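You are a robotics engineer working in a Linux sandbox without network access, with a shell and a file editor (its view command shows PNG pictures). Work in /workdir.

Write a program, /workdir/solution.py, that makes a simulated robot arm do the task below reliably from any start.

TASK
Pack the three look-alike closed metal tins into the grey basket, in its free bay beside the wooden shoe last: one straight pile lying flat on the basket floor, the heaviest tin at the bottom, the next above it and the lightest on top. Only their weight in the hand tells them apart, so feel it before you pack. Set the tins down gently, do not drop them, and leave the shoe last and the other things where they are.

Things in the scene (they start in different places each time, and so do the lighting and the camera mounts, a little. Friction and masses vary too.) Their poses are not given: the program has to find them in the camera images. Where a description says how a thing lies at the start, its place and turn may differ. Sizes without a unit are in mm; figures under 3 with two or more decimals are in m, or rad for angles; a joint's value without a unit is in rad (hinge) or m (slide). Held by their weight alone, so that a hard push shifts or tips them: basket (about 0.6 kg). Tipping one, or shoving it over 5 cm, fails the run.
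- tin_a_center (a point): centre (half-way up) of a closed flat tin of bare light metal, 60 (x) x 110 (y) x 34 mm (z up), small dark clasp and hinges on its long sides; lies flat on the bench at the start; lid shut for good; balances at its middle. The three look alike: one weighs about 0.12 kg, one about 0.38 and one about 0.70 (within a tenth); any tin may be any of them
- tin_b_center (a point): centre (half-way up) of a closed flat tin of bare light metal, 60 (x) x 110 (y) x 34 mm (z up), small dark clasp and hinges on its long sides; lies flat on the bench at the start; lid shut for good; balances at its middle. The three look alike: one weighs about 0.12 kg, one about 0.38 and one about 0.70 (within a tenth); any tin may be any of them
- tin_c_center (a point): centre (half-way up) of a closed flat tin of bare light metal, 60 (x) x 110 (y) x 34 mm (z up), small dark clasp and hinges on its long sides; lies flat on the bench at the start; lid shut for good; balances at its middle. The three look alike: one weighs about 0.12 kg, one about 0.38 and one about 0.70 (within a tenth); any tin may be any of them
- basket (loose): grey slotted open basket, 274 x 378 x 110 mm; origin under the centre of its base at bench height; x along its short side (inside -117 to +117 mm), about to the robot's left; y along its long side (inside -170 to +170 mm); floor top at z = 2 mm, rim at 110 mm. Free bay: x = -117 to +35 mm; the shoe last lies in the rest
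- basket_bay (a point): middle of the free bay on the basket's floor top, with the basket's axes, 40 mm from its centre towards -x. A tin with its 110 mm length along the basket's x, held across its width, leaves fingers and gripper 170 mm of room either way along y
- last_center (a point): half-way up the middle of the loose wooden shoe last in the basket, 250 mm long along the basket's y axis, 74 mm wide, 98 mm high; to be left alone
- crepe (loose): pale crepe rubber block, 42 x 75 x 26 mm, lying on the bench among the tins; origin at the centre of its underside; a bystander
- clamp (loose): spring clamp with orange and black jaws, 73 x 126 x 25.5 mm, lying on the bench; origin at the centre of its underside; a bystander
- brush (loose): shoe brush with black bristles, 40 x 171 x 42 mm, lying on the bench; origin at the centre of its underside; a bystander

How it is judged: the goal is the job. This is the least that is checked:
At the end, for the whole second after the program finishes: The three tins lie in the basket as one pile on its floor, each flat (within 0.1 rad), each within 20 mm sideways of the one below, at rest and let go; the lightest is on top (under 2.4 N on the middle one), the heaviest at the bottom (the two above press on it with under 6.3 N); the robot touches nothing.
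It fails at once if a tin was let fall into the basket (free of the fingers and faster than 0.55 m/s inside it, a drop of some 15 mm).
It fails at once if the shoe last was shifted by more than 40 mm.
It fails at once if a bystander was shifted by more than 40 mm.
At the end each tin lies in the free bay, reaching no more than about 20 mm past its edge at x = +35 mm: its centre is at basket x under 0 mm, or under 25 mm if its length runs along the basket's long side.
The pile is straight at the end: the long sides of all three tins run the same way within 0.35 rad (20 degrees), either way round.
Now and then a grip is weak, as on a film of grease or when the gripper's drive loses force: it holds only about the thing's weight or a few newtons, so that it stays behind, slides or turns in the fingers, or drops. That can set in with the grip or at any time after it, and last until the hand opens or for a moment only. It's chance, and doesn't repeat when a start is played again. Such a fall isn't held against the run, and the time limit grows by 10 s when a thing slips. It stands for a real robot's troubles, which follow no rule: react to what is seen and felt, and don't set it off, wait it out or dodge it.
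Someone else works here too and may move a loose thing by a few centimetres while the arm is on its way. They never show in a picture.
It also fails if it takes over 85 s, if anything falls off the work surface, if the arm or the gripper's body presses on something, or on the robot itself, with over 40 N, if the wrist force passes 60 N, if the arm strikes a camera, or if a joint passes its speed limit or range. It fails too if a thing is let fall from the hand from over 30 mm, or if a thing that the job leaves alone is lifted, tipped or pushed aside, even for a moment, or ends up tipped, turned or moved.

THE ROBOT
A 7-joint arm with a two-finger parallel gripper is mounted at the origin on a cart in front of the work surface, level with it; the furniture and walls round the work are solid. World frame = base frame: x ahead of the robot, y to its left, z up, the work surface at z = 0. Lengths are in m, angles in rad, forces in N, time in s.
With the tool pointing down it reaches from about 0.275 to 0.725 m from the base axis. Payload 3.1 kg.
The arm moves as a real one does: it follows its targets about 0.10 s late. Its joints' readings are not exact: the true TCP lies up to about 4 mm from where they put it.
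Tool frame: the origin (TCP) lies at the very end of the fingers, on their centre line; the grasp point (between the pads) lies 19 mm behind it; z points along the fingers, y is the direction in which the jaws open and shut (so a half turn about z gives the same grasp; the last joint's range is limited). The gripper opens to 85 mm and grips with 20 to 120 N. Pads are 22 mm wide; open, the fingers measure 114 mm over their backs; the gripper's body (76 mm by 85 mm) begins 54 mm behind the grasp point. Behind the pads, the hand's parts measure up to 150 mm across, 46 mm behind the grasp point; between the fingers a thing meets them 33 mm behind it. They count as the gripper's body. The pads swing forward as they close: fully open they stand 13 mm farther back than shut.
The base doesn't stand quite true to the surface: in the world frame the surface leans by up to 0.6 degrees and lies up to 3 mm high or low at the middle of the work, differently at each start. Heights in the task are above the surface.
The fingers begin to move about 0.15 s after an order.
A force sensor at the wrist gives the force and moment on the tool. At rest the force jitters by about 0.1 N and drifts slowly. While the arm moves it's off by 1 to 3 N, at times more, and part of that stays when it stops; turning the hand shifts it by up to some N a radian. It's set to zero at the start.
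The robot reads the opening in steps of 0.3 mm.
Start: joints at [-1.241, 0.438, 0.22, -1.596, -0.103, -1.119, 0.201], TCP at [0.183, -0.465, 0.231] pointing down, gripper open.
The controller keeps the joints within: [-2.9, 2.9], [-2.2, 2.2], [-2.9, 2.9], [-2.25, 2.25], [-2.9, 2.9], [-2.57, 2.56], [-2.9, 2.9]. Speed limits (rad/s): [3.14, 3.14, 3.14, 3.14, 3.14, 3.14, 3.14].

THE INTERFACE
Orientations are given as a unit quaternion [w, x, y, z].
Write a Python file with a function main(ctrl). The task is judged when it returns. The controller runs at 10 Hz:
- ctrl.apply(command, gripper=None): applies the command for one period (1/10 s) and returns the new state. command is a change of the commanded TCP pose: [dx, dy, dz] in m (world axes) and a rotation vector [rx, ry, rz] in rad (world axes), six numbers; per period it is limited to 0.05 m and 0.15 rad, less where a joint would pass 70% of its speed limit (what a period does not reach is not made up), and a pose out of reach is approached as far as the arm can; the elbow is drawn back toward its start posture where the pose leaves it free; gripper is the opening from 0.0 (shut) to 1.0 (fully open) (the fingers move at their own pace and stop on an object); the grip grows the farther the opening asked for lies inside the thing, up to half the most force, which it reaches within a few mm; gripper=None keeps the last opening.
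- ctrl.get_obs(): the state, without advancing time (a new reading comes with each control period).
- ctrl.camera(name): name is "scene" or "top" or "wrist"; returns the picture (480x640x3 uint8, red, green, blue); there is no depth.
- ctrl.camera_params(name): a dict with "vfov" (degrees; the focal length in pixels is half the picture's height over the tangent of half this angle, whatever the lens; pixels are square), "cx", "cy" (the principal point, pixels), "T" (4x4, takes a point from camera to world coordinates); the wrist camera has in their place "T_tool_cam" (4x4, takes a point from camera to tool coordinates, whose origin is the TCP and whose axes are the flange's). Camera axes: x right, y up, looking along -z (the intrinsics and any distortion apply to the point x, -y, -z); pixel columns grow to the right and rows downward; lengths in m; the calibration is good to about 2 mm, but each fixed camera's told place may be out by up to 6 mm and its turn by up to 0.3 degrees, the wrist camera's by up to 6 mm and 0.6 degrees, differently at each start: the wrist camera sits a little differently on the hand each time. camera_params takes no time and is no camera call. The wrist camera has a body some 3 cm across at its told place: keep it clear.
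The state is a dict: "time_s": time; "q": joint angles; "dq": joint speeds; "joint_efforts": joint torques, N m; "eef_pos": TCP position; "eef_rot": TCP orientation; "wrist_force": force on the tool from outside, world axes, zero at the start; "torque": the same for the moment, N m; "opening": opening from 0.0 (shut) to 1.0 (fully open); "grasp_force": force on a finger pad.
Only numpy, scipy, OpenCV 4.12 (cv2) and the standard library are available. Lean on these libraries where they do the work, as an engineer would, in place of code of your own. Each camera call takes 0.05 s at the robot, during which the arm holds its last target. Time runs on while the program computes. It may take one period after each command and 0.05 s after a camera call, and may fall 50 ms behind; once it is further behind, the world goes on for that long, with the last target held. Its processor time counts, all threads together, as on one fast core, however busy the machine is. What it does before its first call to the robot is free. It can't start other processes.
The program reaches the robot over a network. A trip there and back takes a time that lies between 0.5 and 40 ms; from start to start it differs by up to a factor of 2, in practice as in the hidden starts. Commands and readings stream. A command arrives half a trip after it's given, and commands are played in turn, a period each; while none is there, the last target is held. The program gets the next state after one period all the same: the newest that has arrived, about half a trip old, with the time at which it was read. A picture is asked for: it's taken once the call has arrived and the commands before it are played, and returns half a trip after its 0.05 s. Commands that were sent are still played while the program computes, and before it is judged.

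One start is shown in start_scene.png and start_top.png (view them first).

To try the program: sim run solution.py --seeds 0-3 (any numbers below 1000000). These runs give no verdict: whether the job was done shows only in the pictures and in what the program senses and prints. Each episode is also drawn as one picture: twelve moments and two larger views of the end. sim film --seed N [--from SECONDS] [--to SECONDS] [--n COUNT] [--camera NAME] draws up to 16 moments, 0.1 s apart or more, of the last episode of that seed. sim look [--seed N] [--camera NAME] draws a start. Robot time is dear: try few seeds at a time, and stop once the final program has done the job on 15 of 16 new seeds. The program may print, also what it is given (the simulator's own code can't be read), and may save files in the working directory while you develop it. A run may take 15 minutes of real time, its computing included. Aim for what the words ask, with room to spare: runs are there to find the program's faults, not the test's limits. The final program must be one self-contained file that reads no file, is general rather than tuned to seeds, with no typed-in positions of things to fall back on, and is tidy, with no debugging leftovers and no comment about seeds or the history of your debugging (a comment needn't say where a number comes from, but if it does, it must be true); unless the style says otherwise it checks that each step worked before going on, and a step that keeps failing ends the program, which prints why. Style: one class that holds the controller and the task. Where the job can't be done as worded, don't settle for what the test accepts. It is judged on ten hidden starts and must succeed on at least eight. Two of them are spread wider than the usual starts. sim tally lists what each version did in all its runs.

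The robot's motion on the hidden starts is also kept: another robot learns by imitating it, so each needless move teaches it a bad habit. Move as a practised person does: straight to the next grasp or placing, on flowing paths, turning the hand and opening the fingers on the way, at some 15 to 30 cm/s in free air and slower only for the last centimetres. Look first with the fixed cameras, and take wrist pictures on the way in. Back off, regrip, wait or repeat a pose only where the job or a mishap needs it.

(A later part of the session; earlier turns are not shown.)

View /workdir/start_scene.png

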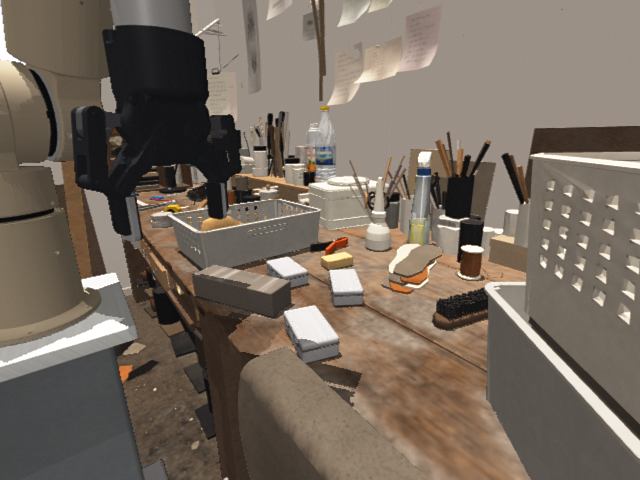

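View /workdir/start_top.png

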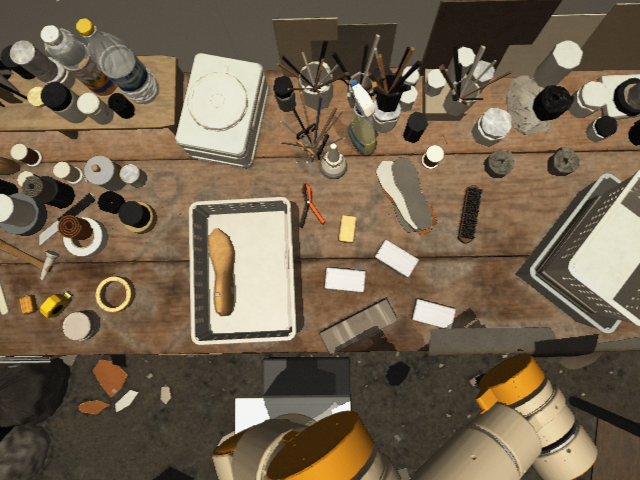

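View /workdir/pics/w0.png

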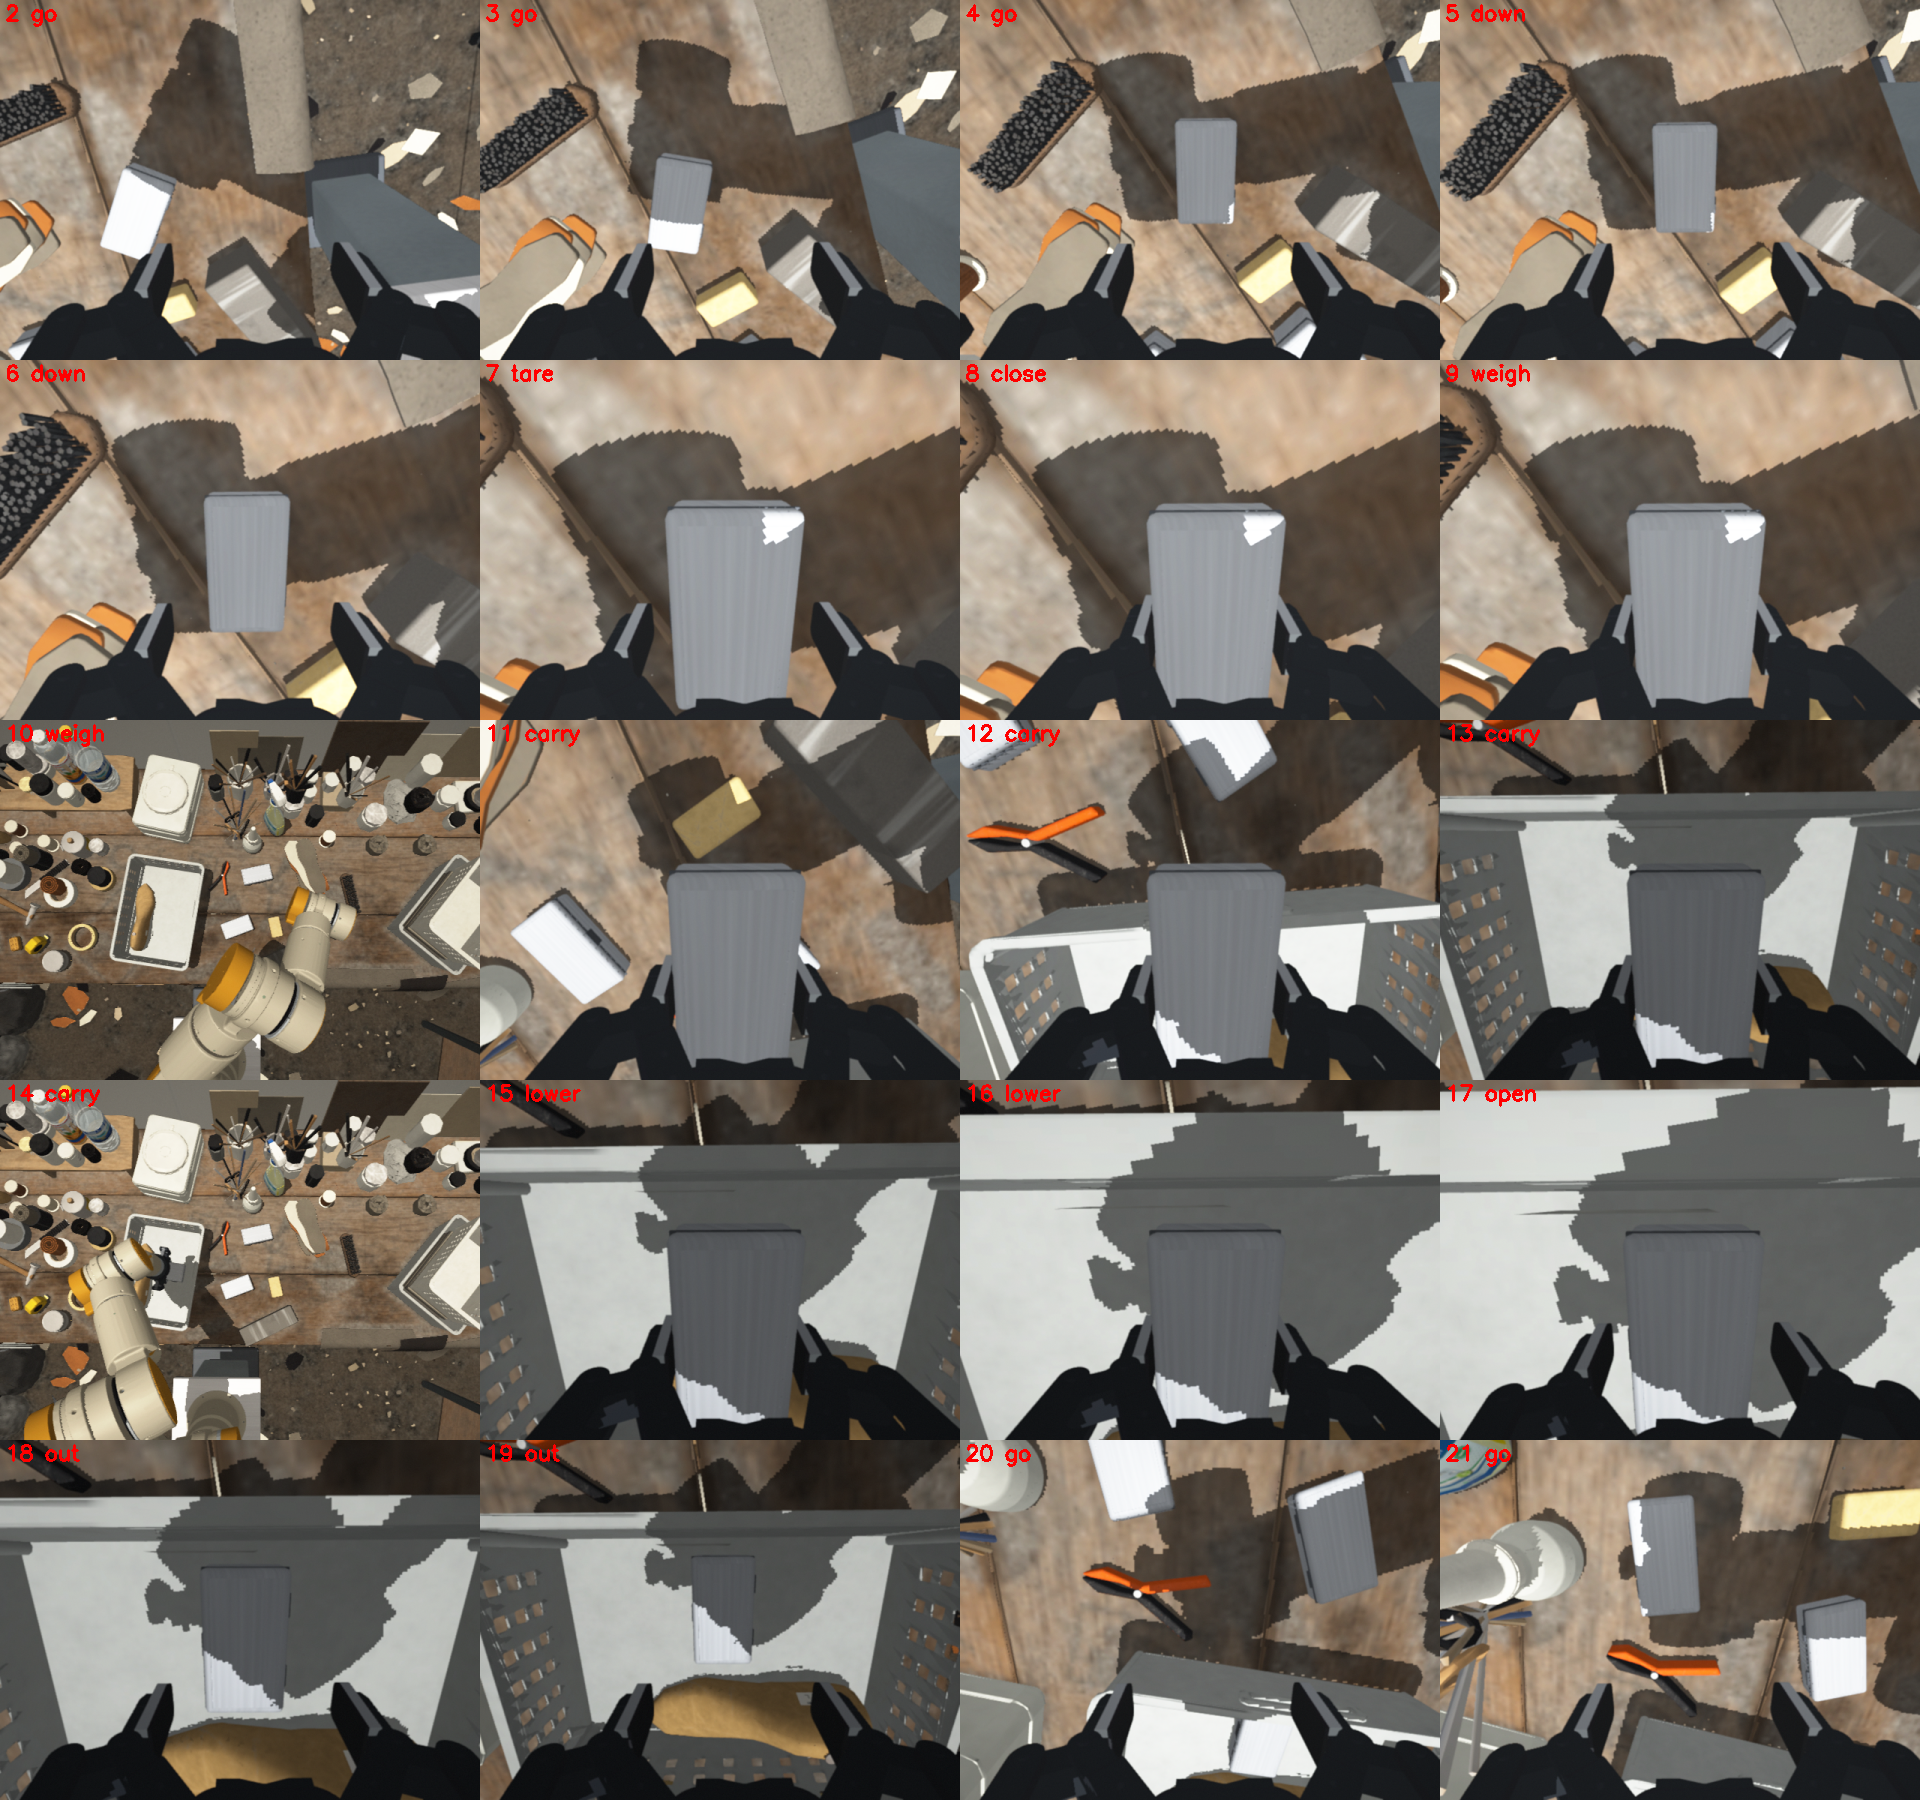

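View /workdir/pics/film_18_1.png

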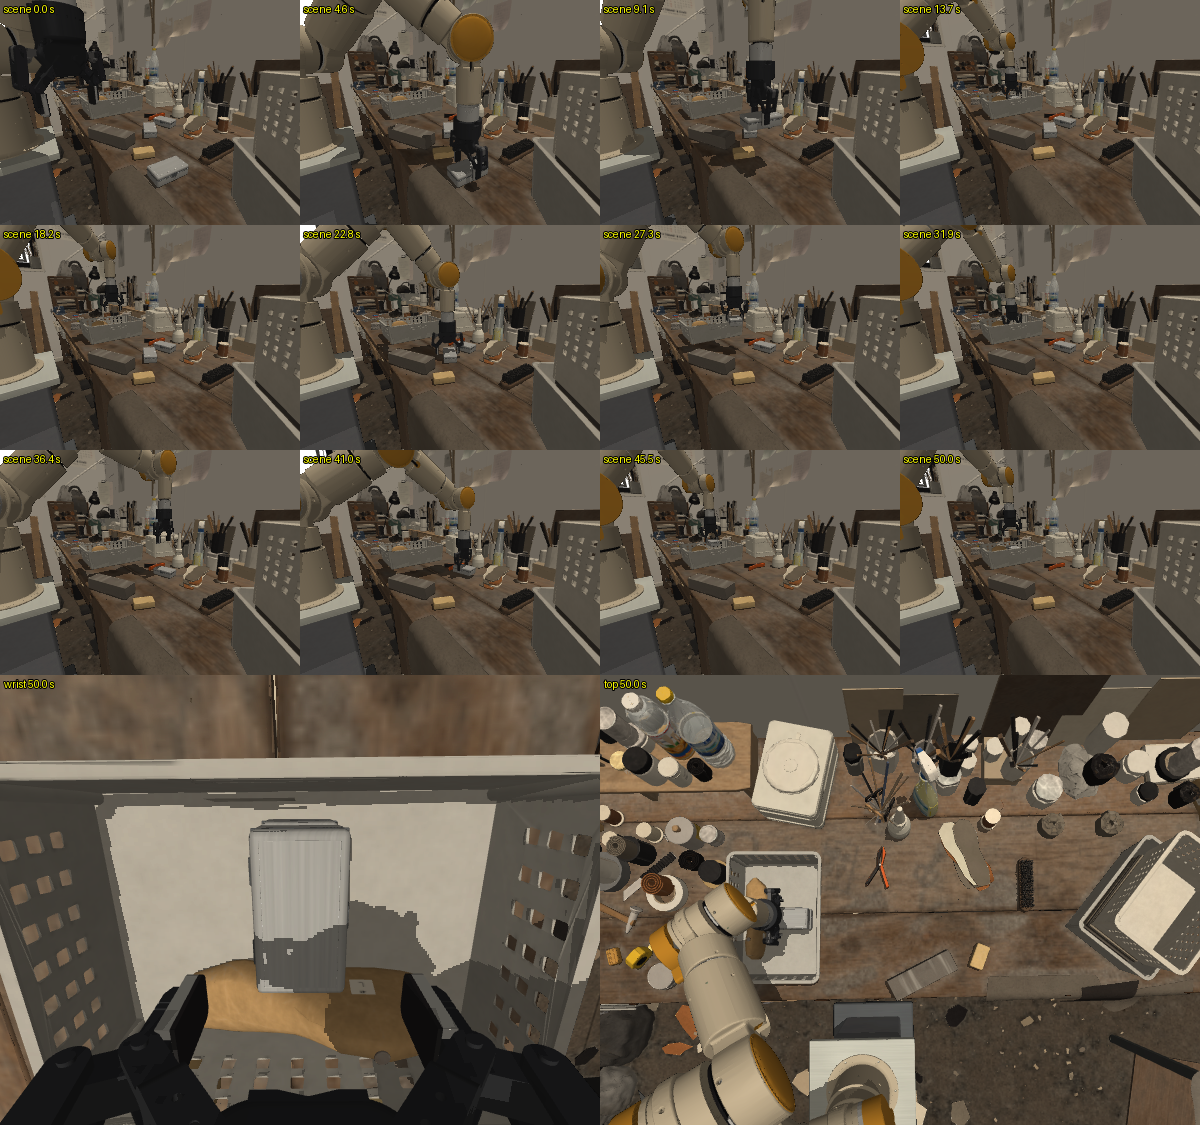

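```bash
cd /workdir; cat > t3.py <<'E'
import pickle,cv2,numpy as np
rows=[]
for f,ids in (('2032',(4,9,13,19,30,32,47,53)),('6349',(4,22,13,19,31,33,49,55))):
    log,pics=pickle.load(open(f'data/exp_{f}.pkl','rb'))
    print(len(pics))
    a=[];b=[]
    for i in ids:
        im=pics[min(i,len(pics)-1)]['im']; g=cv2.GaussianBlur(im.astype(np.float32),(0,0),1)+4
        c=np.clip((g[...,2]/g[...,0]-0.8)/0.35,0,1)*255
        a.append(cv2.resize(im[...,::-1],(480,360))); b.append(cv2.resize(cv2.cvtColor(c.astype(np.uint8),cv2.COLOR_GRAY2BGR),(480,360)))
    cv2.imwrite(f'pics/c{f}.png',np.vstack([np.hstack(x) for x in (a[:4],b[:4],a[4:],b[4:])]))
t=[pickle.load(open(f'data/start{i}.pkl','rb'))['wrist'][290:,100:540,::-1] for i in range(16)]
cv2.imwrite('pics/a.png',np.vstack([np.hstack(t[i:i+4]) for i in range(0,16,4)]))
E
python3 t3.py
```

View /workdir/pics/c2032.png

View /workdir/pics/c6349.png

View /workdir/pics/a.png

```text
56
56
```

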